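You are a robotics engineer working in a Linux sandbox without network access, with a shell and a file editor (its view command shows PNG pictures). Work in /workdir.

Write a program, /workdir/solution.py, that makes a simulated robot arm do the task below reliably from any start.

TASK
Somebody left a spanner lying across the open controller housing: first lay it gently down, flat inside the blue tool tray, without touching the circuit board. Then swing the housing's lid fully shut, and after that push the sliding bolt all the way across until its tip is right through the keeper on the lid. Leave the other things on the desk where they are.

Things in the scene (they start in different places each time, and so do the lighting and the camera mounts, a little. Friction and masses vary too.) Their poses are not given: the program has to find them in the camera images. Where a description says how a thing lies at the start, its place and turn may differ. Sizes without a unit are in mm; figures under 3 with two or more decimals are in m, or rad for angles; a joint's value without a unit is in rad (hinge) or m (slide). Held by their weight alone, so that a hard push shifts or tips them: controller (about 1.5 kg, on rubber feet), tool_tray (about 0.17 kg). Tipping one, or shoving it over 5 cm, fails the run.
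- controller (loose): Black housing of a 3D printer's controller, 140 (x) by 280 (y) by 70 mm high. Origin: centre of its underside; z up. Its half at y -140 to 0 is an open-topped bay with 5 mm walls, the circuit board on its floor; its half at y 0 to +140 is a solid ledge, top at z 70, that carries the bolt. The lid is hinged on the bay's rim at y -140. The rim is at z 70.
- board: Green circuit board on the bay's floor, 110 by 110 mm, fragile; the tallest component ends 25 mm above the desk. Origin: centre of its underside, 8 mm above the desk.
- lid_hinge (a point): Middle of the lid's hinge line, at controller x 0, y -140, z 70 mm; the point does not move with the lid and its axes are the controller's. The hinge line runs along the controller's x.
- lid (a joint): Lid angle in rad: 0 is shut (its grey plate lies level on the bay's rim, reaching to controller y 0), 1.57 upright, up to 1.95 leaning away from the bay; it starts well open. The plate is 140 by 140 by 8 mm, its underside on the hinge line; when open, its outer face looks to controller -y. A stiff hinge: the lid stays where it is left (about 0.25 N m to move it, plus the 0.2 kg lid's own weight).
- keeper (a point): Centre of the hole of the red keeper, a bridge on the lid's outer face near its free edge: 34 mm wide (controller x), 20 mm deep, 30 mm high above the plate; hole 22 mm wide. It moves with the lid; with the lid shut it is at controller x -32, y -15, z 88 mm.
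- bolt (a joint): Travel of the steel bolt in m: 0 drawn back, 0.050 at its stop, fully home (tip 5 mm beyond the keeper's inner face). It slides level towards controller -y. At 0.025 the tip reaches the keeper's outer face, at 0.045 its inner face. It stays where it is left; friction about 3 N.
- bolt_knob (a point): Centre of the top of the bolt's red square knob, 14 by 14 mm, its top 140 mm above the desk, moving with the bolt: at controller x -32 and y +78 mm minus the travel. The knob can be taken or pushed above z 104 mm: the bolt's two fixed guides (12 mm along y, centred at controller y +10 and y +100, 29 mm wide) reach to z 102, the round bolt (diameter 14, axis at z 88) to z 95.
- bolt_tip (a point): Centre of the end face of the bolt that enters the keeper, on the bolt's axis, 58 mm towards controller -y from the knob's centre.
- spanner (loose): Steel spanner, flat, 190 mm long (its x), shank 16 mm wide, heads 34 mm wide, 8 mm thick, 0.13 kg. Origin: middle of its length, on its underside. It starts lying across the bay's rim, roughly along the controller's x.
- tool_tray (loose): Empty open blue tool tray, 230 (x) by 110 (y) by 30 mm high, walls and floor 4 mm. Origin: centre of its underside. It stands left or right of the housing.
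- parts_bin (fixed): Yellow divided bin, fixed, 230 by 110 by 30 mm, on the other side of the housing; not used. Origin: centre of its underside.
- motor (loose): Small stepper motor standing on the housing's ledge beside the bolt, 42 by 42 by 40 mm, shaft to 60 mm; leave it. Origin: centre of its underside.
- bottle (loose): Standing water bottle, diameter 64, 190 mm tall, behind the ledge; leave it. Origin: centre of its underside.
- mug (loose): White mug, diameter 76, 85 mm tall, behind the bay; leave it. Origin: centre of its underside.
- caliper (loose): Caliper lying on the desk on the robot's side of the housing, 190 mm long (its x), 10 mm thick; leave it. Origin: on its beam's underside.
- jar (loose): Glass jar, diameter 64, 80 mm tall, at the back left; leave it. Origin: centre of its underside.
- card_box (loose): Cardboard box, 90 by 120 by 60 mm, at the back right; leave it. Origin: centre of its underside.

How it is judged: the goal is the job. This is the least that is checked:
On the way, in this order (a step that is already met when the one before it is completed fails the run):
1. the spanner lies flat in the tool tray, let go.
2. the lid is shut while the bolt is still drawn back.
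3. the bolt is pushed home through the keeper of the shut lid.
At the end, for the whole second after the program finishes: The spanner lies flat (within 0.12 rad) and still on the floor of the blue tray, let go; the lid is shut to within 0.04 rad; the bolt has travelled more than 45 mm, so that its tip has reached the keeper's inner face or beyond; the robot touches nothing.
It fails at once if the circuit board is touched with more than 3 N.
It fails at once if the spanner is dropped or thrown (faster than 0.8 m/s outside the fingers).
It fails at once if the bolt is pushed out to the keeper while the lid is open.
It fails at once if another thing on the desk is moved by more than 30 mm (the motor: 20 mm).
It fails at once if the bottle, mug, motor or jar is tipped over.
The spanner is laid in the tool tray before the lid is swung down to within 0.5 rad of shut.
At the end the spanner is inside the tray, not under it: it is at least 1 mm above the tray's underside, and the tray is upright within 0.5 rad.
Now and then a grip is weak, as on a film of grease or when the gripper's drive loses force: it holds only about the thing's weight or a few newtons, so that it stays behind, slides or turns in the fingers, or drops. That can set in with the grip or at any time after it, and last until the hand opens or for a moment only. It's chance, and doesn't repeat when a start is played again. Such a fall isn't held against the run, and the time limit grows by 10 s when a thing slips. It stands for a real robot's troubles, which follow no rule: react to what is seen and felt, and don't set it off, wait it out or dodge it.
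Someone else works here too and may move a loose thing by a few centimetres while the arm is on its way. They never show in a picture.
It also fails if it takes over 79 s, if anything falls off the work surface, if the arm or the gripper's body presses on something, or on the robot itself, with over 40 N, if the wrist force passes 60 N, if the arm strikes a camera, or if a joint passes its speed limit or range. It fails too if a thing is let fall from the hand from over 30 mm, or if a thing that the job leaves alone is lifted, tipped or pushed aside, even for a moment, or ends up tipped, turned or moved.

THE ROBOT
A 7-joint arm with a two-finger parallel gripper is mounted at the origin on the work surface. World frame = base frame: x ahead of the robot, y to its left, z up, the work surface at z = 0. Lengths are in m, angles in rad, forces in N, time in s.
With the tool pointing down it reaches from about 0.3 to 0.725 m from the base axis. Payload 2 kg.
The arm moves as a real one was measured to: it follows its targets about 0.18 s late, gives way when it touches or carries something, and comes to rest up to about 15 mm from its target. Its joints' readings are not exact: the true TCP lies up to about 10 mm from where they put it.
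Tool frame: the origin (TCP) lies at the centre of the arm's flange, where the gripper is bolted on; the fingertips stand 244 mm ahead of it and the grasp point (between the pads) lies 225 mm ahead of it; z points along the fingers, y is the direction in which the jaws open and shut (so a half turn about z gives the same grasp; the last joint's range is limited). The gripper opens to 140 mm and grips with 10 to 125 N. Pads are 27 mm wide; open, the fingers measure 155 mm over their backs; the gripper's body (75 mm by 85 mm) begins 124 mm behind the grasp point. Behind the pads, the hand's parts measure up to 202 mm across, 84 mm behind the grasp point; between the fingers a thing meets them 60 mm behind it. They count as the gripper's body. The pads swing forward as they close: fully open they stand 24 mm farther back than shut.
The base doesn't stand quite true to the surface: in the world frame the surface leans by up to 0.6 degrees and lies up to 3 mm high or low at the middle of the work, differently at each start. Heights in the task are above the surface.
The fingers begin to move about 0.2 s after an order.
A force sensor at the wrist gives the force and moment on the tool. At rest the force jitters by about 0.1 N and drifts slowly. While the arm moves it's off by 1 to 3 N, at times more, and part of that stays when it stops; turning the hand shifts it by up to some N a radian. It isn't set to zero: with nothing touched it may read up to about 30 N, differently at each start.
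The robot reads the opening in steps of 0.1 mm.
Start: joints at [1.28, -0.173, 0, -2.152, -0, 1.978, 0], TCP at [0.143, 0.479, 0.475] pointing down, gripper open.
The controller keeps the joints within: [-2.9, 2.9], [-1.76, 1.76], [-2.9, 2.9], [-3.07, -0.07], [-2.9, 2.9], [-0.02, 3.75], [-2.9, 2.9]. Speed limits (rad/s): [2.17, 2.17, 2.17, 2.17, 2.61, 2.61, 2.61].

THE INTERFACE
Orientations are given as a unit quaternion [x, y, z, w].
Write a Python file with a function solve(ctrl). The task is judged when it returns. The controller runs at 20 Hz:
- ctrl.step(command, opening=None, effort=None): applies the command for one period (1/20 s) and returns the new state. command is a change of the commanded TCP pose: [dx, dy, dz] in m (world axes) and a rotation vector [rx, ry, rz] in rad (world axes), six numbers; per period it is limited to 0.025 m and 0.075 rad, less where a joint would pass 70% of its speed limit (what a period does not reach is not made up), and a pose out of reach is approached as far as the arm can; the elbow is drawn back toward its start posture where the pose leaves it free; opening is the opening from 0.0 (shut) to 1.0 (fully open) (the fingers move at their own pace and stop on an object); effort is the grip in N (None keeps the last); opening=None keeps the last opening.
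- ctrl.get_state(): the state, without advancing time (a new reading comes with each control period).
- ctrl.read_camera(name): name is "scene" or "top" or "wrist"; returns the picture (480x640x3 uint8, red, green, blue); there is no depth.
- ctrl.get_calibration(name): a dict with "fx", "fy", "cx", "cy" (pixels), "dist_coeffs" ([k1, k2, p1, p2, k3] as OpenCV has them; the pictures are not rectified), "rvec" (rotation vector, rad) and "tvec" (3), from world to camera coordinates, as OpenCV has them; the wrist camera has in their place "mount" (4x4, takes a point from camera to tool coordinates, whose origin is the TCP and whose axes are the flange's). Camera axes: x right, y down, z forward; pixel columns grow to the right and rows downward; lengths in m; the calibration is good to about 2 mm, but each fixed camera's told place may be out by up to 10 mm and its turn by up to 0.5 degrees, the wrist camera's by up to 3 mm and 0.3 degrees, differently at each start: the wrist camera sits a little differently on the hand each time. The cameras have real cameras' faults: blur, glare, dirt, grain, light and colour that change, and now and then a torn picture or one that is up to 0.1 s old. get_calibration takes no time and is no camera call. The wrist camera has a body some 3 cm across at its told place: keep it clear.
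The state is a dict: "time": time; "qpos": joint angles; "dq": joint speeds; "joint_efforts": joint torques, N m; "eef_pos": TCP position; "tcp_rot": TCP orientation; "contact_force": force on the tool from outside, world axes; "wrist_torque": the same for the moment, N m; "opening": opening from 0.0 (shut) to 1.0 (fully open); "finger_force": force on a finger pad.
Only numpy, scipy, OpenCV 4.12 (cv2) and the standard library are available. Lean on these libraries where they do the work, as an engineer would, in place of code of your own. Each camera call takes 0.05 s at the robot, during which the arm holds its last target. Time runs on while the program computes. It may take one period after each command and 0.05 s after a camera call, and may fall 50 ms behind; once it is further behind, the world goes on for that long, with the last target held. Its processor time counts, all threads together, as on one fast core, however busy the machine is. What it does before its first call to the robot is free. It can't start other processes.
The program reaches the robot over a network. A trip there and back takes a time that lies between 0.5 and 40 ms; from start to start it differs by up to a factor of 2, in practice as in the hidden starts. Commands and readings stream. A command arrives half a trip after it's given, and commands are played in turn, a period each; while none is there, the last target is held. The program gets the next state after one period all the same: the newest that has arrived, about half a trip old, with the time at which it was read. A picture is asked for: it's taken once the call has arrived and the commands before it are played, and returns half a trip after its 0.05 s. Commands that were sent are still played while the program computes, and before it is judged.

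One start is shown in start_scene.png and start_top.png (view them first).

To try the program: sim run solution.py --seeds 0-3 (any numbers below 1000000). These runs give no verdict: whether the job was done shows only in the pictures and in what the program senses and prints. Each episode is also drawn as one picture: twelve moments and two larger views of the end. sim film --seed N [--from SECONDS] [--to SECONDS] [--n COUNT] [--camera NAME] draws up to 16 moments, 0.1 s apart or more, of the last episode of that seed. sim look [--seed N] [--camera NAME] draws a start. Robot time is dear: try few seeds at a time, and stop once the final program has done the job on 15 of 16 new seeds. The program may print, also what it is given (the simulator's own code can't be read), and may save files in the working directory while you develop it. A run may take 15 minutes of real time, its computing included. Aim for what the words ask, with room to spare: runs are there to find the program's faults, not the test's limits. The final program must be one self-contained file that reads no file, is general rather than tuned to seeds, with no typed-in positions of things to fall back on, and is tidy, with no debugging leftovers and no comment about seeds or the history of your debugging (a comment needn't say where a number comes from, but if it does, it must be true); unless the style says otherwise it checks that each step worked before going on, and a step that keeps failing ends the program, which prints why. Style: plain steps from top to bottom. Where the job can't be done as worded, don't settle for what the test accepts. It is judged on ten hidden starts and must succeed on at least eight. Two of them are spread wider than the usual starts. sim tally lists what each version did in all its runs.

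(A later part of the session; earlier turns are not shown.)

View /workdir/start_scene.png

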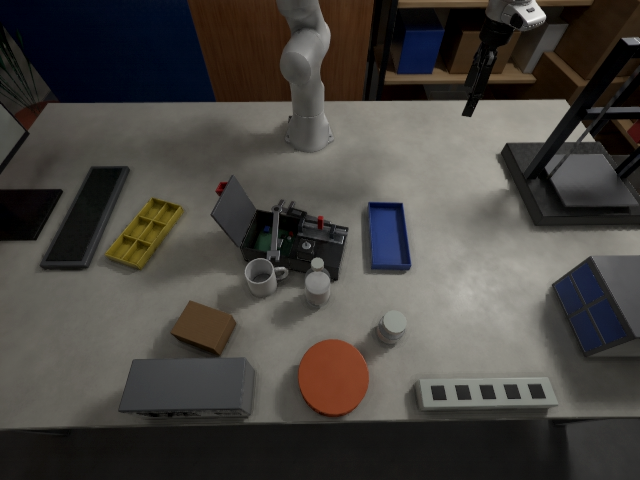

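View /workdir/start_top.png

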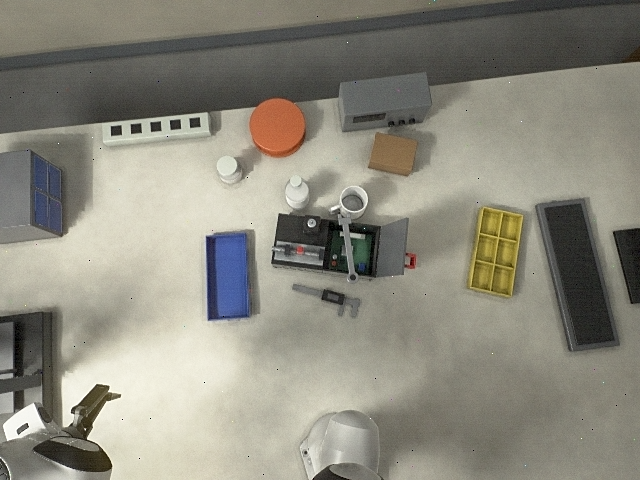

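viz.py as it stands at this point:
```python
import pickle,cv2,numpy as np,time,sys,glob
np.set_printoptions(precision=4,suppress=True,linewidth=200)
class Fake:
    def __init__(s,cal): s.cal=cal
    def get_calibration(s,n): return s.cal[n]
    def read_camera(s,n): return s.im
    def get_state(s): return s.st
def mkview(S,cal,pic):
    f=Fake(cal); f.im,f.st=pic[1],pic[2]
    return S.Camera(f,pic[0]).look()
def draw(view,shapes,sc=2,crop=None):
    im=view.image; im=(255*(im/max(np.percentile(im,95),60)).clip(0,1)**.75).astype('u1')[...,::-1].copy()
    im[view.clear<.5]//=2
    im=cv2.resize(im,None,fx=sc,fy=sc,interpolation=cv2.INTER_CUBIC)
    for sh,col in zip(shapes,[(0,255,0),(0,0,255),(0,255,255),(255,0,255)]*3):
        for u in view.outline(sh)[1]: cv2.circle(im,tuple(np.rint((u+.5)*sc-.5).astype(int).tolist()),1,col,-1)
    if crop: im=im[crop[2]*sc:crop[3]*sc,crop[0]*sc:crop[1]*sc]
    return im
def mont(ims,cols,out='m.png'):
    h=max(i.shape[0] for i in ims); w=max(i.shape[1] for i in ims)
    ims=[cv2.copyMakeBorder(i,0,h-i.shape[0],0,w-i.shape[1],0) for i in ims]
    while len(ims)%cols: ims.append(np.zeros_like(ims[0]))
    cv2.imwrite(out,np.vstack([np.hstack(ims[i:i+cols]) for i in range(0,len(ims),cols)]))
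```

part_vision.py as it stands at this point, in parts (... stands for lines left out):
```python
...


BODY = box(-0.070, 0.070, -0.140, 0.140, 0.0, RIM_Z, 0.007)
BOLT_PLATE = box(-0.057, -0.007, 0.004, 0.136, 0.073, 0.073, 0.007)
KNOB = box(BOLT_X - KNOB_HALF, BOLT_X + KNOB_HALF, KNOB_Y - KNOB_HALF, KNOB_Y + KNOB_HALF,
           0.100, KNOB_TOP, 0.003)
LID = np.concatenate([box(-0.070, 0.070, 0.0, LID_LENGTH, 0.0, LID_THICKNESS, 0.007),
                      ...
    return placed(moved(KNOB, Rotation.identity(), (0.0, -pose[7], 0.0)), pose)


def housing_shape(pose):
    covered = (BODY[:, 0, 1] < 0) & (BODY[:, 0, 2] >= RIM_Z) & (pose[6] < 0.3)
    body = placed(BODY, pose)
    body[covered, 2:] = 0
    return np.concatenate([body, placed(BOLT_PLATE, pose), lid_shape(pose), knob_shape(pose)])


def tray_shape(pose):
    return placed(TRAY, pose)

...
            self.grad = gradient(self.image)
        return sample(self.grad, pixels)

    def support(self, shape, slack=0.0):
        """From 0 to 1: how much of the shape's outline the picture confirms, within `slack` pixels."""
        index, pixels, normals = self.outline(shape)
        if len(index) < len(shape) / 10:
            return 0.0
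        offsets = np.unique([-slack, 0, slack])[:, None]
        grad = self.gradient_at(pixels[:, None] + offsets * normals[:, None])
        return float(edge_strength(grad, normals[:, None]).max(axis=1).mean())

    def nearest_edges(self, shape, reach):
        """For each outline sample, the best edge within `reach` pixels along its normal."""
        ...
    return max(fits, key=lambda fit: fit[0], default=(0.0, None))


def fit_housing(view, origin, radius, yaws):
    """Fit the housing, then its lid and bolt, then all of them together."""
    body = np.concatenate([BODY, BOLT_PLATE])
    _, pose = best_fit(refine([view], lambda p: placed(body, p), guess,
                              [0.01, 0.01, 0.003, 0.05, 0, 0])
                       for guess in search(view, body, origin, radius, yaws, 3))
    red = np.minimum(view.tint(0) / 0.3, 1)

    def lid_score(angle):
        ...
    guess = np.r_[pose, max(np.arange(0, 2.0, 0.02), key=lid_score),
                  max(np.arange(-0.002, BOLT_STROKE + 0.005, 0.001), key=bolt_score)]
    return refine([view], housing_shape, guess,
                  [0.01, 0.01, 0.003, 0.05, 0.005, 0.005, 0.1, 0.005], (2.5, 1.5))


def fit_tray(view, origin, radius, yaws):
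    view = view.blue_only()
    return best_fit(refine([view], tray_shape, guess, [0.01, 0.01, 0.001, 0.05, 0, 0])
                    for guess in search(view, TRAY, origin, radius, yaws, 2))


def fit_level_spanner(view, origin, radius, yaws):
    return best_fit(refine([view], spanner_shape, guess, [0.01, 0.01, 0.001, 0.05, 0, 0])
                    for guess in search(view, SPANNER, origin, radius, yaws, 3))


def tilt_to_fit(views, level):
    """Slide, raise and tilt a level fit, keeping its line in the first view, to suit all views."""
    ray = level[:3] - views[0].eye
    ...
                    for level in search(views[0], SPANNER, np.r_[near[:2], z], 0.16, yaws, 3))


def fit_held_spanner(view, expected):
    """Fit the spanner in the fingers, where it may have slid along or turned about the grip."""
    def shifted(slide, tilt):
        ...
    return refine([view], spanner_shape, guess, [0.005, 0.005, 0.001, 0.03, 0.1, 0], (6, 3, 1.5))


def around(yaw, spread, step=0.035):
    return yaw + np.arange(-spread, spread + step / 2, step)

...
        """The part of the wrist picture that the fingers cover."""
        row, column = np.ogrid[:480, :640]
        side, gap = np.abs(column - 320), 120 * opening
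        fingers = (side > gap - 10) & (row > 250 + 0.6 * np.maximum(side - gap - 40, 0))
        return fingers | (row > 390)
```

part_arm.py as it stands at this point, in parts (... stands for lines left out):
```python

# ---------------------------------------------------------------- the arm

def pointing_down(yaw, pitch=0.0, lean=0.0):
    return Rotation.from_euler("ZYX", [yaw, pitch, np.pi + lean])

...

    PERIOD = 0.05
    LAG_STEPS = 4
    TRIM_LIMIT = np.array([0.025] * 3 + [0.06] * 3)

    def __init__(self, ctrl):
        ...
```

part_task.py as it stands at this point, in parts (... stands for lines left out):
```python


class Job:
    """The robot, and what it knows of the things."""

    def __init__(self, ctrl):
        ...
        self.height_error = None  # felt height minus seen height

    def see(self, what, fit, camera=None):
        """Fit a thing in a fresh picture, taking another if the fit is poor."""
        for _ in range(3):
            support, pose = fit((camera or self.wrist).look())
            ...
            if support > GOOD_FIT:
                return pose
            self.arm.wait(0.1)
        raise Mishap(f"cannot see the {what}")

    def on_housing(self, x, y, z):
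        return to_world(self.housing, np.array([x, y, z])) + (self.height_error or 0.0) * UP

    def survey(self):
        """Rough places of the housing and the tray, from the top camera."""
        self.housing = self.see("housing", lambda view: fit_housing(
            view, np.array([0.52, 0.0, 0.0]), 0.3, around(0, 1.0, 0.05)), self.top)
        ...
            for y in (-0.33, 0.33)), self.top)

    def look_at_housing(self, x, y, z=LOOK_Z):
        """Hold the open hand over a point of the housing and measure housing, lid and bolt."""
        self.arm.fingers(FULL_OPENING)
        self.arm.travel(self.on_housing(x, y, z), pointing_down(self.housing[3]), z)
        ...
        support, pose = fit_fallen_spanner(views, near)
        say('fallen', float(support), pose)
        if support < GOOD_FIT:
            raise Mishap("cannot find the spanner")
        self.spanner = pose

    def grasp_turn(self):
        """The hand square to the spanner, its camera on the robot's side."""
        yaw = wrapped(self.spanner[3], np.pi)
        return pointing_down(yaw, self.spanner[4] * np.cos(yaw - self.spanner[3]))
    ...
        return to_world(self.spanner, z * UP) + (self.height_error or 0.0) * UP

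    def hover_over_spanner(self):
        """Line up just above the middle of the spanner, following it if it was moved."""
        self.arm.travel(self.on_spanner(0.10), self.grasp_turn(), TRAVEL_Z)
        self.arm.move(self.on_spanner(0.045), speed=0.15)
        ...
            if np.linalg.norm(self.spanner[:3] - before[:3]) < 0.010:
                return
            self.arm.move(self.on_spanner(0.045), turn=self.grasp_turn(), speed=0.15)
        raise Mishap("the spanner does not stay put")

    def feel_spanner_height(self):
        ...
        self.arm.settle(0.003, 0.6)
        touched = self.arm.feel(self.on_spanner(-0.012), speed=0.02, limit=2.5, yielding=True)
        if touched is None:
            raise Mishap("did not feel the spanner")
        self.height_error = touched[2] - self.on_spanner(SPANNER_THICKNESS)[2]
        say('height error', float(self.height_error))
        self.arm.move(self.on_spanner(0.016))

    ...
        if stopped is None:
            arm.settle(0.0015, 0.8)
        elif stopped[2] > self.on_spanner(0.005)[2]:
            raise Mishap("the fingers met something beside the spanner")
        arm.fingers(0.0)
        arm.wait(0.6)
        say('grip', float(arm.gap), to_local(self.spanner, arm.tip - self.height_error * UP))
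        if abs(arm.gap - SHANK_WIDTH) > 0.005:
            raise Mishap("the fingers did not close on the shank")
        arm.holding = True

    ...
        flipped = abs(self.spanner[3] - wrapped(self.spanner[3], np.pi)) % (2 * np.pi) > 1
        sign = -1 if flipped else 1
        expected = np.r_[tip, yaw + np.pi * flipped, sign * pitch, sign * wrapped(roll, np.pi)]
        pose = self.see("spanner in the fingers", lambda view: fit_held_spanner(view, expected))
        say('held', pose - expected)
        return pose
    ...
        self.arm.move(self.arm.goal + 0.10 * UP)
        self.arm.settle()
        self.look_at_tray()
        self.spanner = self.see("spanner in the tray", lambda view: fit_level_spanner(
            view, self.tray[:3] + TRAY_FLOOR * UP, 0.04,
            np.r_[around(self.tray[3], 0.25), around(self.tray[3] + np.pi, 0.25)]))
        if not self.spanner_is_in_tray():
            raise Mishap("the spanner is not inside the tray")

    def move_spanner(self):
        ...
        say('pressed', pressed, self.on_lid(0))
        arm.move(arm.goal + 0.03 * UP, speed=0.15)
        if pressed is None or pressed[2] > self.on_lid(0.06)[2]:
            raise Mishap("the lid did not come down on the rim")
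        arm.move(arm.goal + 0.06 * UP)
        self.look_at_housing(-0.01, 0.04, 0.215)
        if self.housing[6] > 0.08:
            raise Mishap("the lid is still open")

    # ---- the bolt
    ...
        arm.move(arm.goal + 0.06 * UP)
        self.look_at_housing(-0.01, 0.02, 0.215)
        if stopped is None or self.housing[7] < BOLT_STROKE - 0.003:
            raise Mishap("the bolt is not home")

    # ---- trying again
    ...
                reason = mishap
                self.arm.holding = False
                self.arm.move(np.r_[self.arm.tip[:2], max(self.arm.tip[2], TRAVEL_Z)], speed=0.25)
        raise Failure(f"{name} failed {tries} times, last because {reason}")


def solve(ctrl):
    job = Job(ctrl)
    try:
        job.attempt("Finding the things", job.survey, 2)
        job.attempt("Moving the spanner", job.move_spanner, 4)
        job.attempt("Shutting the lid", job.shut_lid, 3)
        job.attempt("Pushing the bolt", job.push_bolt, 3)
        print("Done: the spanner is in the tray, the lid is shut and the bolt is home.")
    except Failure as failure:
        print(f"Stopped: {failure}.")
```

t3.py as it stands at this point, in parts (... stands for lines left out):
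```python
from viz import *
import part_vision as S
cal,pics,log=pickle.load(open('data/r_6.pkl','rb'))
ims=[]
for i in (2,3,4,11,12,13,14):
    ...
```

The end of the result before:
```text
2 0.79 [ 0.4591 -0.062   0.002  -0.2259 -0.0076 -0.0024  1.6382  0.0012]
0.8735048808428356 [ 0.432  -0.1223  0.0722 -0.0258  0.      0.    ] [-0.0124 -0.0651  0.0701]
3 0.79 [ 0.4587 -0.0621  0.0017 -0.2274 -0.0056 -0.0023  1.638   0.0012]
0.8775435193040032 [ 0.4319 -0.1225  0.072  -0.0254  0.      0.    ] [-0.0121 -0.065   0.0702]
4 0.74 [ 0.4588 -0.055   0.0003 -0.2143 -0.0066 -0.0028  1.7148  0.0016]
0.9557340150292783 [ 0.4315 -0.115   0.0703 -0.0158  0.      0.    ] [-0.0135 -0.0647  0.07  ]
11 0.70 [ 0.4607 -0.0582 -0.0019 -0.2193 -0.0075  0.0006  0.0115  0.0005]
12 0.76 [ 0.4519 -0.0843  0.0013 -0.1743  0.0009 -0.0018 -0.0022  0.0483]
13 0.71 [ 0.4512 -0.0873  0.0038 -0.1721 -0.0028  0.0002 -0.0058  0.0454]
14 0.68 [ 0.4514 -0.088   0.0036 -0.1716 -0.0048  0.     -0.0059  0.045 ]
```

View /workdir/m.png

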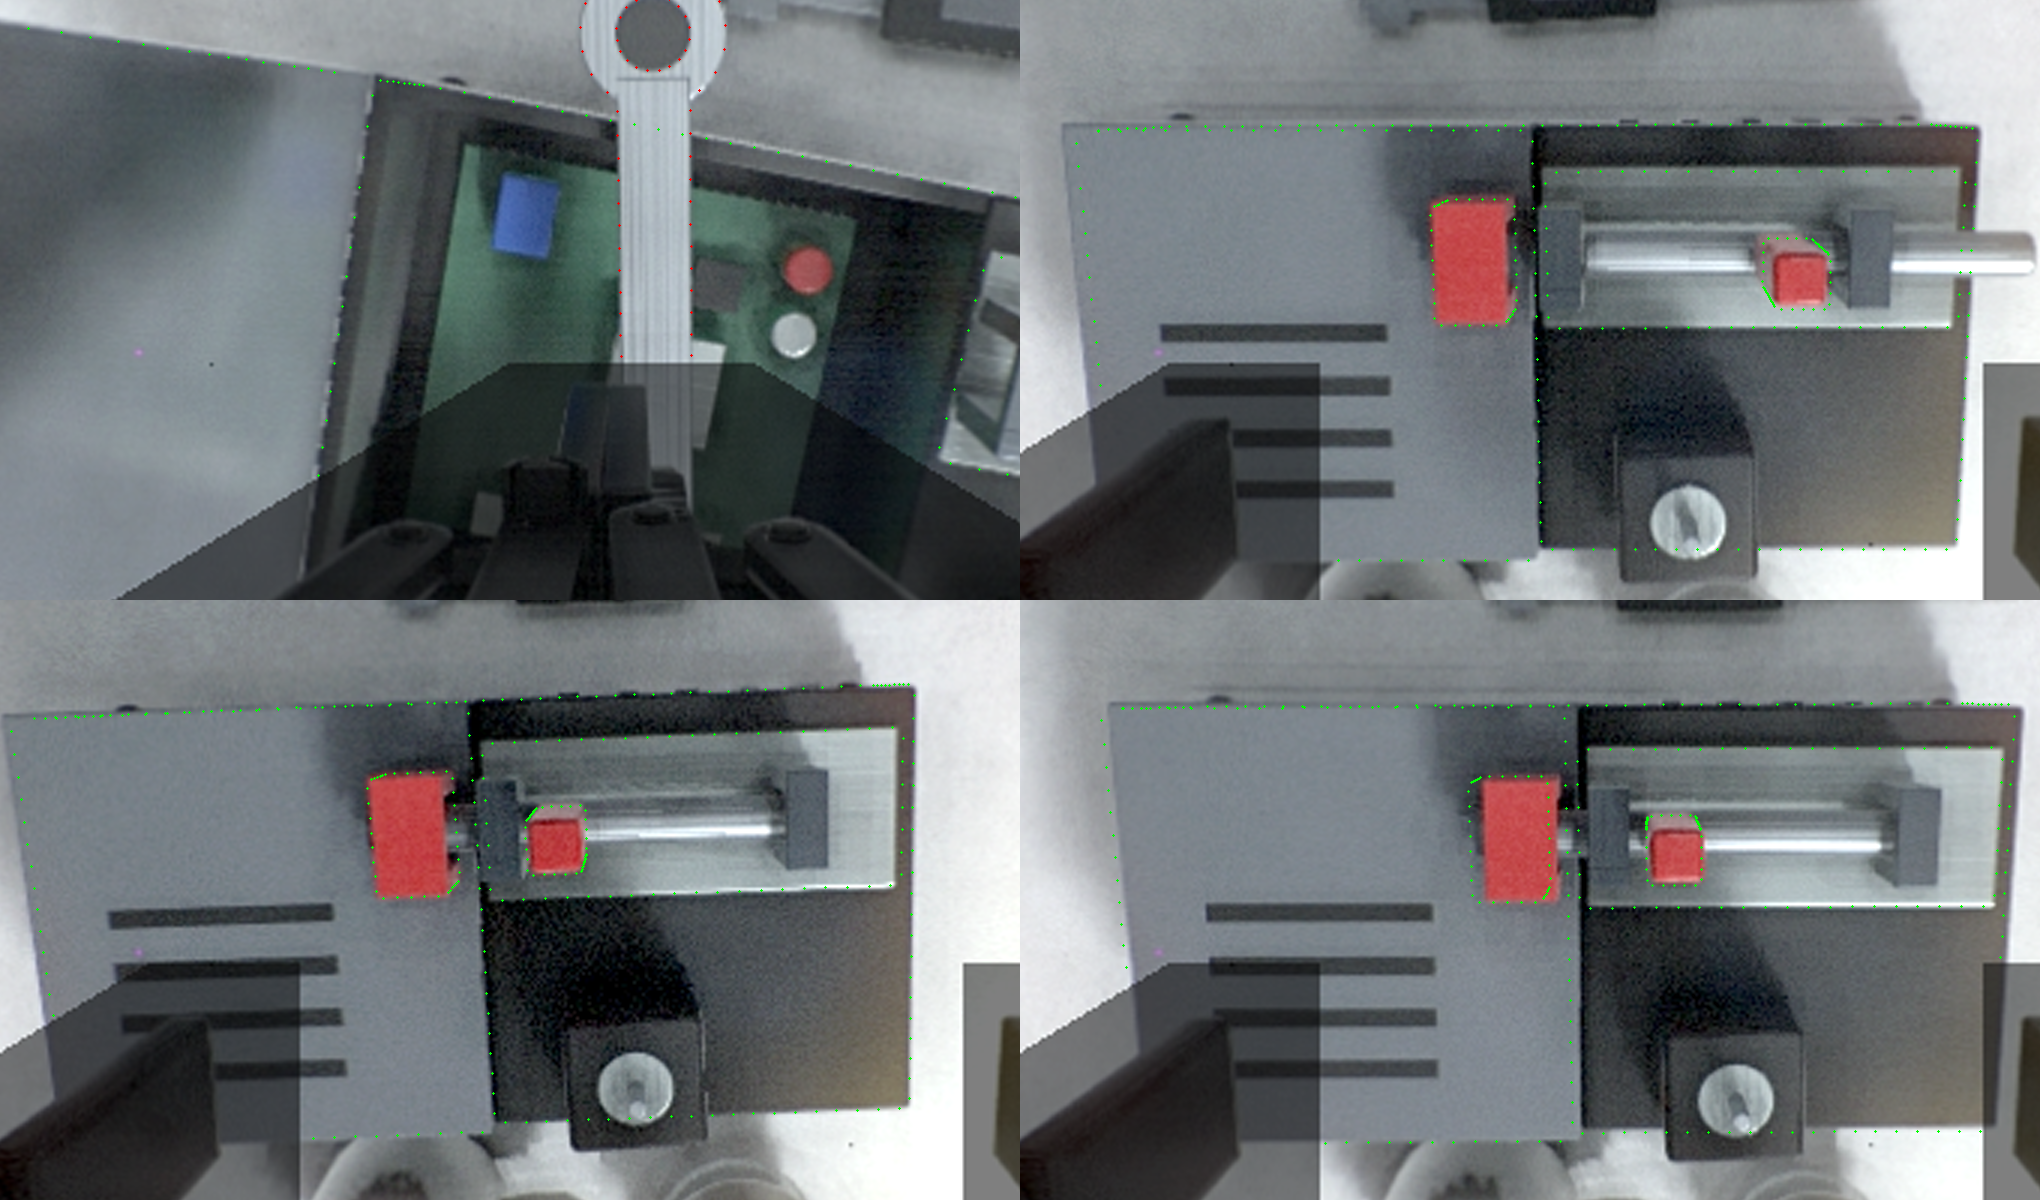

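```bash
cd /workdir; python3 - <<'E'
s=open('part_vision.py').read()
s=s.replace('''BOLT_PLATE = box(-0.057, -0.007, 0.004, 0.136, 0.073, 0.073, 0.007)
''','''BOLT_MOUNT = np.concatenate([box(-0.057, -0.007, 0.004, 0.136, 0.073, 0.073, 0.007),
                             box(-0.0465, -0.0175, 0.004, 0.016, 0.074, 0.102, 0.007),
                             box(-0.0465, -0.0175, 0.094, 0.106, 0.074, 0.102, 0.007)])
''')
a=s.index('def housing_shape'); b=s.index('def tray_shape')
s=s[:a]+'''def housing_shape(pose):
    body = placed(BODY, pose)
    if pose[6] < 0.3:  # the lid hides the bay's rim
        body[(BODY[:, 0, 1] < 0) & (BODY[:, 0, 2] >= RIM_Z), 2:] = 0
    return np.concatenate([body, placed(BOLT_MOUNT, pose), lid_shape(pose), knob_shape(pose)])


'''+s[b:]
a=s.index('def fit_housing'); b=s.index('    red = np.minimum')
s=s[:a]+'''def fit_housing(view, origin, radius, yaws, shut=False):
    """Fit the housing, then its lid and bolt, then all of them together."""
    body = housing_shape(np.zeros(8))[:-len(KNOB)] if shut else np.concatenate([BODY, BOLT_MOUNT])
    _, pose = best_fit(refine([view], lambda p: placed(body, p), guess,
                              [0.01, 0.01, 0.003, 0.05, 0, 0])
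                       for guess in search(view, body, origin, radius, yaws, 3))
'''+s[b:]
s=s.replace("[0.01, 0.01, 0.003, 0.05, 0.005, 0.005, 0.1, 0.005], (2.5, 1.5))","[0.01, 0.01, 0.003, 0.05, 0.005, 0.005, 0.1, 0.005])")
s=s.replace("refine([view], tray_shape, guess, [0.01, 0.01, 0.001, 0.05, 0, 0])","refine([view], tray_shape, guess, [0.01, 0.01, 0.002, 0.05, 0, 0])")
a=s.index('def fit_level_spanner'); b=s.index('def tilt_to_fit')
s=s[:a]+'''def fit_spanner(view, origin, radius, yaws, pitch=0.0):
    """Fit the spanner where its height and tilt are known."""
    tilted = moved(SPANNER, Rotation.from_euler("y", pitch), 0)
    return best_fit(refine([view], spanner_shape, guess + (0, 0, 0, 0, pitch, 0),
                           [0.01, 0.01, 0.001, 0.05, 0, 0])
                    for guess in search(view, tilted, origin, radius, yaws, 3))


'''+s[b:]
a=s.index('def fit_held_spanner'); b=s.index('def around(')
s=s[:a]+'''def fit_held_spanner(view, grip, yaw):
    """Fit the spanner in the fingers, where it may have slid along or turned about the grip."""
    level = fit_spanner(view, grip, 0.02, around(yaw, 0.07))
    if level[0] > 0.75:
        return level
    return best_fit([level] + [fit_spanner(view, grip, 0.012, [yaw], pitch)
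                               for pitch in np.arange(-1.05, 1.1, 0.14)])


'''+s[b:]
s=s.replace('''    def support(self, shape, slack=0.0):
        """From 0 to 1: how much of the shape's outline the picture confirms, within `slack` pixels."""
        index, pixels, normals = self.outline(shape)
        if len(index) < len(shape) / 10:
            return 0.0
        offsets = np.unique([-slack, 0, slack])[:, None]
        grad = self.gradient_at(pixels[:, None] + offsets * normals[:, None])
        return float(edge_strength(grad, normals[:, None]).max(axis=1).mean())
''','''    def support(self, shape):
        """From 0 to 1: how much of the shape's outline the picture confirms."""
        index, pixels, normals = self.outline(shape)
        if len(index) < len(shape) / 10:
            return 0.0
        return float(edge_strength(self.gradient_at(pixels), normals).mean())
''')
s=s.replace("(side > gap - 10)","(side > gap - 16)")
open('part_vision.py','w').write(s)

s=open('part_arm.py').read()
s=s.replace('''    TRIM_LIMIT =''','''    CREEP_SPEED = 0.018
    TRIM_LIMIT =''')
a=s.index('    def move(')
s=s[:a]+'''    def halt(self, direction):
        """Stop where the fingertips are, dropping the lead that the goal has on them."""
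        self.goal = self.goal + direction * ((self.tip - self.goal) @ direction)
        self.past.extend([(self.goal, self.goal_turn)] * self.past.maxlen)

    def move(self, *points, turn=None, speed=0.42):
        """Move smoothly through the points, rounding the corners a little."""
        path = np.array([self.goal, *points])
        marks = np.r_[0, np.cumsum(np.linalg.norm(np.diff(path, axis=0), axis=1) + 1e-9)]
        start_turn = self.goal_turn
        twist = np.zeros(3) if turn is None else (turn * start_turn.inv()).as_rotvec()
        duration = max(np.pi / 2 * marks[-1] / speed, 2.2 * np.sqrt(marks[-1]),
                       1.4 * np.linalg.norm(twist))
        shares = (1 - np.cos(np.linspace(0, np.pi, int(duration / self.PERIOD) + 3)[1:])) / 2
        goals = make_interp_spline(marks / marks[-1], path, k=1)(shares)
        goals[2:-2] = uniform_filter1d(goals, 5, axis=0)[2:-2]
        unloaded = self.force
        for share, goal in zip(shares, goals):
            self.step(goal, Rotation.from_rotvec(share * twist) * start_turn)
            direction = unit(self.goal - self.tip)
            if (unloaded - self.force) @ direction > 14.0:
                self.halt(direction)
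                raise Mishap("the hand bumped into something")

    def travel(self, point, turn, height):
        """Go up to `height`, across, and down to the point."""
        height = max(height, point[2])
        self.move(np.r_[self.goal[:2], max(height, self.goal[2])], np.r_[point[:2], height], point,
                  turn=turn)

    def settle(self, tolerance=np.inf, timeout=1.5):
        """Wait until the fingertips are at rest, horizontally within `tolerance` of the goal."""
        for count in range(round(timeout / self.PERIOD)):
            before = self.tip
            self.step()
            if (count >= self.LAG_STEPS and np.linalg.norm((self.tip - self.goal)[:2]) < tolerance
                    and np.linalg.norm(self.tip - before) < 0.0006):
                return

    def feel(self, point, speed, limit=np.inf, margin=0.0, beyond=0.0):
        """Go straight to the point, and up to `beyond` past it, until something resists.

        From `margin` before the point the hand creeps, and a rise of `limit` in the force
        stops it; a hard push stops it anywhere. Returns whether a force stopped it.
        """
        direction = unit(point - self.goal)
        unloaded, near_force = np.mean(self.forces, axis=0), None
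        while True:
            left, lead = (point - self.tip) @ direction, (self.goal - self.tip) @ direction
            if near_force is None and left < margin:
                near_force = np.mean(self.forces, axis=0)
            resisted = (unloaded - self.force) @ direction > 8.0 or (
                near_force is not None and (near_force - self.force) @ direction > limit)
            if resisted or left + beyond < 0.001 or lead > 0.045:
                self.halt(direction)
                return resisted
            pace = speed if left - lead > margin - 0.003 else self.CREEP_SPEED
            self.step(self.goal + direction * pace * self.PERIOD, yielding=direction)
'''
s=s.replace('''def pointing_down(''','''def unit(vector):
    return vector / (np.linalg.norm(vector) + 1e-12)


def pointing_down(''')
open('part_arm.py','w').write(s)
E
cat > part_task.py <<'E'


# ---------------------------------------------------------------- the job

TRAVEL_Z = 0.250      # fingertips above the upright lid and the bottle
LOOK_Z = 0.275
GRASP_GAP = 0.040
GRIP_FORCE = 50.0
FINGER_HALF = 0.0075  # half the thickness of the shut fingers
LID_PUSH_X, LID_PUSH_RADIUS = 0.022, 0.108  # beside the keeper
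KNOB_PUSH_Z = 0.119
GOOD_FIT = 0.5


def wrapped(angle, period):
    return (angle + period / 2) % period - period / 2


def say(*a):  #DBG
    print('%.2f' % ARM[0].ctrl.get_state()['time'], *[np.round(x, 4) if isinstance(x, (np.ndarray, float)) else x for x in a])  #DBG
ARM = []  #DBG


class Job:
    """The robot, and what it knows of the things."""

    def __init__(self, ctrl):
        self.arm = Arm(ctrl)
        ARM.append(self.arm); np.set_printoptions(suppress=True, linewidth=200)  #DBG
        self.top, self.wrist = Camera(ctrl, "top"), Camera(ctrl, "wrist")
        self.housing = self.tray = self.spanner = None
        self.last_held = None  # where the hand last had the spanner

    # ---- looking

    def see(self, what, fit, camera=None):
        """Fit a thing in a fresh picture, taking another if the fit is poor."""
        for _ in range(3):
            support, pose = fit((camera or self.wrist).look())
            say('see', what, float(support), pose)  #DBG
            if support > GOOD_FIT:
                return pose
            self.arm.wait(0.1)
        raise Mishap(f"cannot see the {what}")

    def survey(self):
        """Rough places of the housing and the tray, from the top camera."""
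        self.housing = self.see("housing", lambda view: fit_housing(
            view, np.array([0.52, 0.0, 0.0]), 0.3, around(0, 1.0, 0.05)), self.top)
        self.tray = self.see("tray", lambda view: best_fit(
            fit_tray(view, np.array([0.5, y, 0.0]), 0.3, around(0, np.pi / 2, 0.06))
            for y in (-0.33, 0.33)), self.top)

    def on_housing(self, x, y, z):
        return to_world(self.housing, np.array([x, y, z]))

    def look_at_housing(self, x, y, z, shut=False):
        """Hold the open hand over a point of the housing and measure housing, lid and bolt."""
        self.arm.fingers(FULL_OPENING)
        self.arm.travel(self.on_housing(x, y, z), pointing_down(self.housing[3]), z)
        self.arm.settle()
        self.housing = self.see("housing", lambda view: fit_housing(
            view, np.r_[self.housing[:2], 0], 0.09, around(self.housing[3], 0.35), shut))

    def look_at_tray(self):
        """Measure the tray; returns how far it is from where it was thought to be."""
        before = self.tray
        self.tray = self.see("tray", lambda view: fit_tray(
            view, np.r_[before[:2], 0], 0.09, around(before[3], 0.4)))
        return np.linalg.norm(self.tray[:2] - before[:2])

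    # ---- the spanner

    def find_spanner_on_rim(self):
        self.look_at_housing(0.01, -0.05, LOOK_Z)
        yaws = np.r_[around(self.housing[3], 0.8), around(self.housing[3] + np.pi, 0.8)]
        bay = self.on_housing(0, -0.07, RIM_Z)
        self.spanner = self.see("spanner", lambda view: fit_spanner(view, bay, 0.07, yaws))

    def find_fallen_spanner(self):
        """Look from two sides at the place where the spanner was last held."""
        self.arm.fingers(FULL_OPENING)
        views = []
        for side in (-1, 1):
            self.arm.travel(np.r_[self.last_held[:2] + (0, 0.04 * side), LOOK_Z],
                            pointing_down(0), LOOK_Z)
            self.arm.settle()
            views.append(self.wrist.look())
        support, pose = fit_fallen_spanner(views, self.last_held)
        say('fallen', float(support), pose)  #DBG
        if support < GOOD_FIT:
            raise Mishap("cannot find the spanner")
        self.spanner = np.r_[pose[:5], 0]

    def spanner_ends(self, frame):
        return to_local(frame, to_world(self.spanner, np.array([[-0.095, 0, 0], [0.095, 0, 0]])))

    def spanner_is_in_tray(self):
        ends = self.spanner_ends(self.tray) - TRAY_FLOOR * UP
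        say('ends', ends.ravel())  #DBG
        return (np.abs(ends) < (0.113, 0.045, 0.012)).all() and abs(self.spanner[4]) < 0.08

    def spanner_dips_into_bay(self):
        ends = self.spanner_ends(self.housing) - (0, -0.07, 0)
        return (np.abs(ends) < (0.07, 0.07, RIM_Z - 0.015)).all(axis=1).any()

    def on_spanner(self, z):
        return to_world(self.spanner, z * UP)

    def grasp_turn(self):
        """The hand square to the spanner, its camera on the robot's side."""
        yaw = wrapped(self.spanner[3], np.pi)
        return pointing_down(yaw, self.spanner[4] * np.cos(yaw - self.spanner[3]))

    def hover_over_spanner(self):
        """Line up just above the middle of the spanner, following it if it was moved."""
        self.arm.travel(self.on_spanner(0.10), self.grasp_turn(), TRAVEL_Z)
        for _ in range(3):
            self.arm.move(self.on_spanner(0.045), turn=self.grasp_turn(), speed=0.15)
            self.arm.settle()
            before = self.spanner
            self.spanner = self.see("spanner", lambda view: fit_spanner(
                view, before[:3], 0.06, around(before[3], 0.35), before[4]))
            if np.linalg.norm(self.spanner[:3] - before[:3]) < 0.012:
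                self.arm.move(self.on_spanner(0.030), turn=self.grasp_turn(), speed=0.08)
                self.arm.settle(0.002, 0.8)
                return
        raise Mishap("the spanner does not stay put")

    def feel_spanner_height(self):
        """Touch the spanner's top with the shut fingers, and correct its height by that."""
        top = self.on_spanner(SPANNER_THICKNESS)
        if not self.arm.feel(top, 0.04, limit=2.0, margin=0.012, beyond=0.012):
            raise Mishap("did not feel the spanner")
        normal = turn_of(self.spanner).apply(UP)
        say('height error', float((self.arm.tip - top) @ normal))  #DBG
        self.spanner[:3] += normal * ((self.arm.tip - top) @ normal)
        self.arm.move(self.on_spanner(0.018))

    def pick_up_spanner(self):
        """Take the shank with the fingertips just past its underside, so it can be set down."""
        arm = self.arm
        arm.fingers(0.0, GRIP_FORCE)
        self.hover_over_spanner()
        if self.spanner_dips_into_bay():  # a touch would load the circuit board
            depth = 0.005
        else:
            self.feel_spanner_height()
            depth = 0.0015
        arm.fingers(GRASP_GAP)
        arm.wait(0.2)
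        arm.settle(0.002, 0.8)
        if arm.feel(self.on_spanner(-depth), 0.03, limit=2.5, margin=0.012):
            if to_local(self.spanner, arm.tip)[2] > 0.004:
                raise Mishap("the fingers met something beside the spanner")
        arm.fingers(0.0)
        arm.wait(0.55)
        say('grip', float(arm.gap), to_local(self.spanner, arm.tip))  #DBG
        self.last_held = arm.tip
        if abs(arm.gap - SHANK_WIDTH) > 0.006:
            arm.fingers(GRASP_GAP)
            arm.wait(0.45)
            raise Mishap("the fingers did not close on the shank")
        arm.holding = True
        arm.move(arm.goal + 0.015 * UP, speed=0.06)

    def over_tray(self, z):
        """A point over the tray, and a lean that keeps the hand clear of the open lid."""
        yaw = wrapped(self.tray[3], np.pi)
        left = np.array([-np.sin(yaw), np.cos(yaw), 0])
        away = np.sign((self.tray[:3] - self.housing[:3]) @ left)
        point = self.tray[:3] + 0.008 * away * left + z * UP
        room = np.linalg.norm(lid_shape(self.housing)[:, 0, :2] - point[:2], axis=1).min()
        return point, yaw, -away * np.clip((0.085 - room) / 0.16, 0, 0.25)

    def look_at_held_spanner(self):
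        """How far the spanner has slid along the fingers, and how far it has turned in them."""
        yaw = self.arm.turn.as_euler("ZYX")[0]
        sign = np.sign(np.cos(wrapped(self.spanner[3], np.pi) - self.spanner[3]))
        pose = self.see("spanner in the fingers", lambda view: fit_held_spanner(
            view, self.arm.tip, yaw + (np.pi if sign < 0 else 0)))
        slide = (pose[:2] - self.arm.tip[:2]) @ (np.cos(yaw), np.sin(yaw))
        say('held', float(slide), pose[4], pose[:3] - self.arm.tip)  #DBG
        return slide, sign * pose[4]

    def lay_down_spanner(self):
        arm = self.arm
        point, yaw, _ = self.over_tray(0.13)
        arm.travel(point, pointing_down(yaw), TRAVEL_Z)
        arm.settle()
        self.look_at_tray()
        slide, tilt = self.look_at_held_spanner()

        def hand_pose(z):
            point, yaw, lean = self.over_tray(z)
            return (point - slide * np.array([np.cos(yaw), np.sin(yaw), 0]),
                    pointing_down(yaw, np.clip(-tilt, -0.7, 0.7), lean))

        for _ in range(3):
            point, turn = hand_pose(TRAY_HEIGHT + 0.025)
            arm.move(point, turn=turn, speed=0.2)
            arm.settle(0.005, 1.0)
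            if self.look_at_tray() < 0.008:
                break
        else:
            raise Mishap("the tray does not stay put")
        floor, turn = hand_pose(TRAY_FLOOR)
        arm.move(floor + 0.04 * UP, turn=turn)
        touched = arm.feel(floor, 0.05, limit=2.5, margin=0.012, beyond=0.015)
        say('laid', touched, arm.tip - floor)  #DBG
        if not touched or arm.tip[2] > floor[2] + 0.016:
            raise Mishap("the spanner did not come down on the tray's floor")
        arm.holding = False
        arm.fingers(GRASP_GAP)
        arm.wait(0.45)
        arm.move(arm.goal + 0.03 * UP, speed=0.12)

    def check_spanner(self):
        self.arm.move(self.arm.goal + 0.11 * UP)
        self.arm.settle()
        self.look_at_tray()
        yaws = np.r_[around(self.tray[3], 0.25), around(self.tray[3] + np.pi, 0.25)]
        self.spanner = self.see("spanner in the tray", lambda view: fit_spanner(
            view, self.tray[:3] + TRAY_FLOOR * UP, 0.04, yaws))
        if not self.spanner_is_in_tray():
            raise Mishap("the spanner is not inside the tray")

    def move_spanner(self):
        if not self.arm.holding:
            if self.last_held is None:
                self.find_spanner_on_rim()
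            else:
                self.find_fallen_spanner()
                if self.spanner_is_in_tray():
                    return
            self.pick_up_spanner()
        try:
            self.lay_down_spanner()
        finally:
            self.last_held = self.arm.tip
        self.check_spanner()

    # ---- the lid

    def on_lid(self, angle):
        """Where the shut fingertips are when they touch the lid's outer face."""
        spot = Rotation.from_euler("x", angle).apply([LID_PUSH_X, LID_PUSH_RADIUS, LID_THICKNESS])
        return self.on_housing(*(HINGE + spot - (0, FINGER_HALF, 0)))

    def shut_lid(self):
        arm = self.arm
        self.rise()
        self.look_at_housing(0.02, -0.11, LOOK_Z)
        angle = self.housing[6]
        if angle > 1.2:
            edge = HINGE[1] + LID_LENGTH * min(np.cos(angle), 0) - LID_THICKNESS
            start = self.on_housing(LID_PUSH_X, edge - 0.028, RIM_Z + LID_PUSH_RADIUS)
            angle = np.pi / 2
        else:
            angle = max(angle, 0) + 0.3
            start = self.on_lid(angle)
        arm.fingers(0.0)
        arm.travel(np.r_[start[:2], TRAVEL_Z - 0.01], pointing_down(self.housing[3]), TRAVEL_Z)
        arm.settle()
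        if arm.feel(start, 0.09):
            raise Mishap("met something on the way behind the lid")
        arm.move(*[self.on_lid(a) for a in np.linspace(angle, 0.16, 12)], speed=0.12)
        shut = self.on_lid(0)
        pressed = arm.feel(shut, 0.03, limit=4.5, margin=0.008, beyond=0.02)
        say('pressed', pressed, arm.tip - shut)  #DBG
        if not pressed or arm.tip[2] > shut[2] + 0.012:
            raise Mishap("the lid did not come down on the rim")
        arm.move(arm.goal + 0.09 * UP, speed=0.25)
        self.look_at_housing(-0.01, 0.04, 0.215, shut=True)
        if self.housing[6] > 0.04:
            raise Mishap("the lid is still open")

    # ---- the bolt

    def behind_knob(self, travel, z=KNOB_PUSH_Z):
        """Where the shut fingertips are when they touch the knob."""
        return self.on_housing(BOLT_X, KNOB_Y + KNOB_HALF + FINGER_HALF - travel, z)

    def push_bolt(self):
        """Push by the stroke that is left and no more: the housing slides almost as easily."""
        arm = self.arm
        travel = self.housing[7]
        arm.fingers(0.0)
        arm.move(self.behind_knob(travel - 0.016, KNOB_TOP + 0.025),
                 turn=pointing_down(self.housing[3]))
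        arm.settle(0.004, 1.0)
        if arm.feel(self.behind_knob(travel - 0.016), 0.06):
            raise Mishap("met something on the way behind the knob")
        arm.settle(0.003, 0.6)
        knob = self.behind_knob(travel)
        if arm.feel(knob, 0.025, limit=1.5, margin=0.010, beyond=0.006):
            knob = arm.goal
        say('knob', knob - self.behind_knob(travel))  #DBG
        stroke = self.behind_knob(BOLT_STROKE) - self.behind_knob(travel)
        sliding_freely = BOLT_STROKE - travel > 0.02
        r = arm.feel(knob + stroke, 0.035, limit=1.8 if sliding_freely else np.inf, margin=0.005,
                     beyond=0.002)
        say('pushed', r, float((arm.tip - knob - stroke) @ unit(stroke)))  #DBG
        arm.move(arm.goal - 0.015 * unit(stroke), speed=0.1)
        arm.move(arm.goal + 0.06 * UP)
        self.look_at_housing(-0.01, 0.025, 0.215, shut=True)
        if self.housing[7] < BOLT_STROKE - 0.0025:
            raise Mishap("the bolt is not home")

    # ---- trying again

    def rise(self):
        self.arm.move(np.r_[self.arm.goal[:2], max(self.arm.goal[2], TRAVEL_Z)], speed=0.3)

    def attempt(self, name, step, tries):
        for count in range(tries):
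            try:
                if count:
                    self.rise()
                return step()
            except Mishap as mishap:
                print(f"{name}: {mishap}.")
                say('mishap', self.arm.tip)  #DBG
                reason = mishap
        raise Failure(f"{name} failed {tries} times, last because {reason}")


def solve(ctrl):
    job = Job(ctrl)
    try:
        job.attempt("Finding the things", job.survey, 2)
        job.attempt("Moving the spanner", job.move_spanner, 4)
        job.attempt("Shutting the lid", job.shut_lid, 3)
        job.attempt("Pushing the bolt", job.push_bolt, 3)
        print("Done: the spanner is in the tray, the lid is shut and the bolt is home.")
    except Failure as failure:
        print(f"Stopped: {failure}.")
E
cat > t3.py <<'E'
from viz import *
import part_vision as S
from scipy.spatial.transform import Rotation as Rot
cal,pics,log=pickle.load(open('data/r_6.pkl','rb'))
ims=[]
for i in (2,3,4,10,11,12,13,14):
    v=mkview(S,cal,pics[i])
    for dx in (0,.0007,.0014):
        s,h=S.fit_housing(v,np.array([.45+dx,-.07+dx,0]),.08,S.around(-.2+dx*10,.35),i>10); print(i,'%.2f'%s,h)
    if i in(2,11,12,13): ims.append(draw(v,[S.housing_shape(h)],3,(110,450,130,330)))
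mont(ims,2)
for i in (5,7):
    st=pics[i][2]; R=Rot.from_quat(st['tcp_rot']); tip=st['eef_pos']+R.apply([0,0,.244])
    v=mkview(S,cal,pics[i]); print(S.fit_held_spanner(v,tip,R.as_euler('ZYX')[0]),tip)
    print([round(S.fit_spanner(v,tip,.012,[R.as_euler('ZYX')[0]],p)[0],2) for p in np.arange(-1.05,1.1,.14)])
E
python3 t3.py
```

View /workdir/m.png

```text
2 0.75 [ 0.4591 -0.062   0.0021 -0.2258 -0.0079 -0.0022  1.6372  0.0011]
2 0.75 [ 0.4591 -0.062   0.0021 -0.2258 -0.0079 -0.0022  1.6372  0.0011]
2 0.75 [ 0.4591 -0.062   0.0021 -0.2259 -0.0079 -0.0024  1.6371  0.0012]
3 0.75 [ 0.4588 -0.0622  0.0019 -0.2272 -0.0065 -0.0031  1.6371  0.0014]
3 0.75 [ 0.4588 -0.0622  0.0018 -0.2272 -0.0063 -0.0033  1.6376  0.0013]
3 0.75 [ 0.4587 -0.0622  0.0019 -0.2272 -0.0063 -0.0031  1.6373  0.0014]
4 0.73 [ 0.4588 -0.055   0.0003 -0.2145 -0.008  -0.0023  1.7286  0.0015]
4 0.73 [ 0.4588 -0.055   0.0003 -0.2145 -0.008  -0.0023  1.7286  0.0015]
4 0.73 [ 0.4588 -0.055   0.0003 -0.2144 -0.0079 -0.0021  1.7285  0.0015]
10 0.79 [ 0.4544 -0.0617 -0.0035 -0.2258  0.0004 -0.0069  1.6364  0.0008]
10 0.79 [ 0.4543 -0.0617 -0.0035 -0.2259  0.0006 -0.0068  1.6363  0.0008]
10 0.79 [ 0.4544 -0.0617 -0.0034 -0.2259  0.0005 -0.0069  1.6363  0.0009]
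11 0.72 [ 0.4587 -0.0593  0.0043 -0.2232 -0.0022 -0.0069 -0.02    0.0009]
11 0.72 [ 0.4588 -0.0593  0.0043 -0.2228 -0.0026 -0.0068 -0.0199  0.0011]
11 0.72 [ 0.4587 -0.0593  0.0042 -0.2233 -0.0021 -0.007  -0.0191  0.0007]
12 0.75 [ 0.451  -0.085   0.0053 -0.1824  0.0006 -0.0091 -0.0152  0.0483]
12 0.75 [ 0.451  -0.085   0.0053 -0.1824  0.0006 -0.0089 -0.0156  0.0483]
12 0.75 [ 0.451  -0.0849  0.0052 -0.1827  0.0006 -0.0091 -0.0145  0.0483]
13 0.77 [ 0.4517 -0.0849  0.0029 -0.1717 -0.0019 -0.007  -0.01    0.0487]
13 0.77 [ 0.4509 -0.0841  0.007  -0.1819 -0.0039 -0.0047 -0.0107  0.0496]
13 0.79 [ 0.4509 -0.0847  0.0045 -0.1824 -0.0019 -0.0088 -0.0032  0.0494]
14 0.72 [ 0.4516 -0.0851  0.0014 -0.1754 -0.0029 -0.0069  0.0043  0.0488]
14 0.76 [ 0.4513 -0.0851  0.0032 -0.1792 -0.004  -0.0075  0.0017  0.0491]
14 0.77 [ 0.4512 -0.0851  0.0043 -0.1794 -0.0049 -0.0078 -0.002   0.0491]
(np.float64(0.9764062739581618), array([ 0.5505, -0.4327,  0.0621,  0.1334,  0.    ,  0.    ])) [ 0.551  -0.431   0.0617]
[np.float64(0.4), np.float64(0.41), np.float64(0.47), np.float64(0.64), np.float64(0.62), np.float64(0.63), np.float64(0.78), np.float64(0.95), np.float64(0.97), np.float64(0.9), np.float64(0.68), np.float64(0.58), np.float64(0.24), np.float64(0.2), np.float64(0.0), np.float64(0.0)]
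(np.float64(0.9776762815671812), array([ 0.5633, -0.4644,  0.0663,  0.1321,  0.    ,  0.    ])) [ 0.5638 -0.4627  0.066 ]
[np.float64(0.36), np.float64(0.39), np.float64(0.47), np.float64(0.65), np.float64(0.57), np.float64(0.61), np.float64(0.79), np.float64(0.93), np.float64(0.98), np.float64(0.8), np.float64(0.63), np.float64(0.57), np.float64(0.24), np.float64(0.23), np.float64(0.0), np.float64(0.0)]
```

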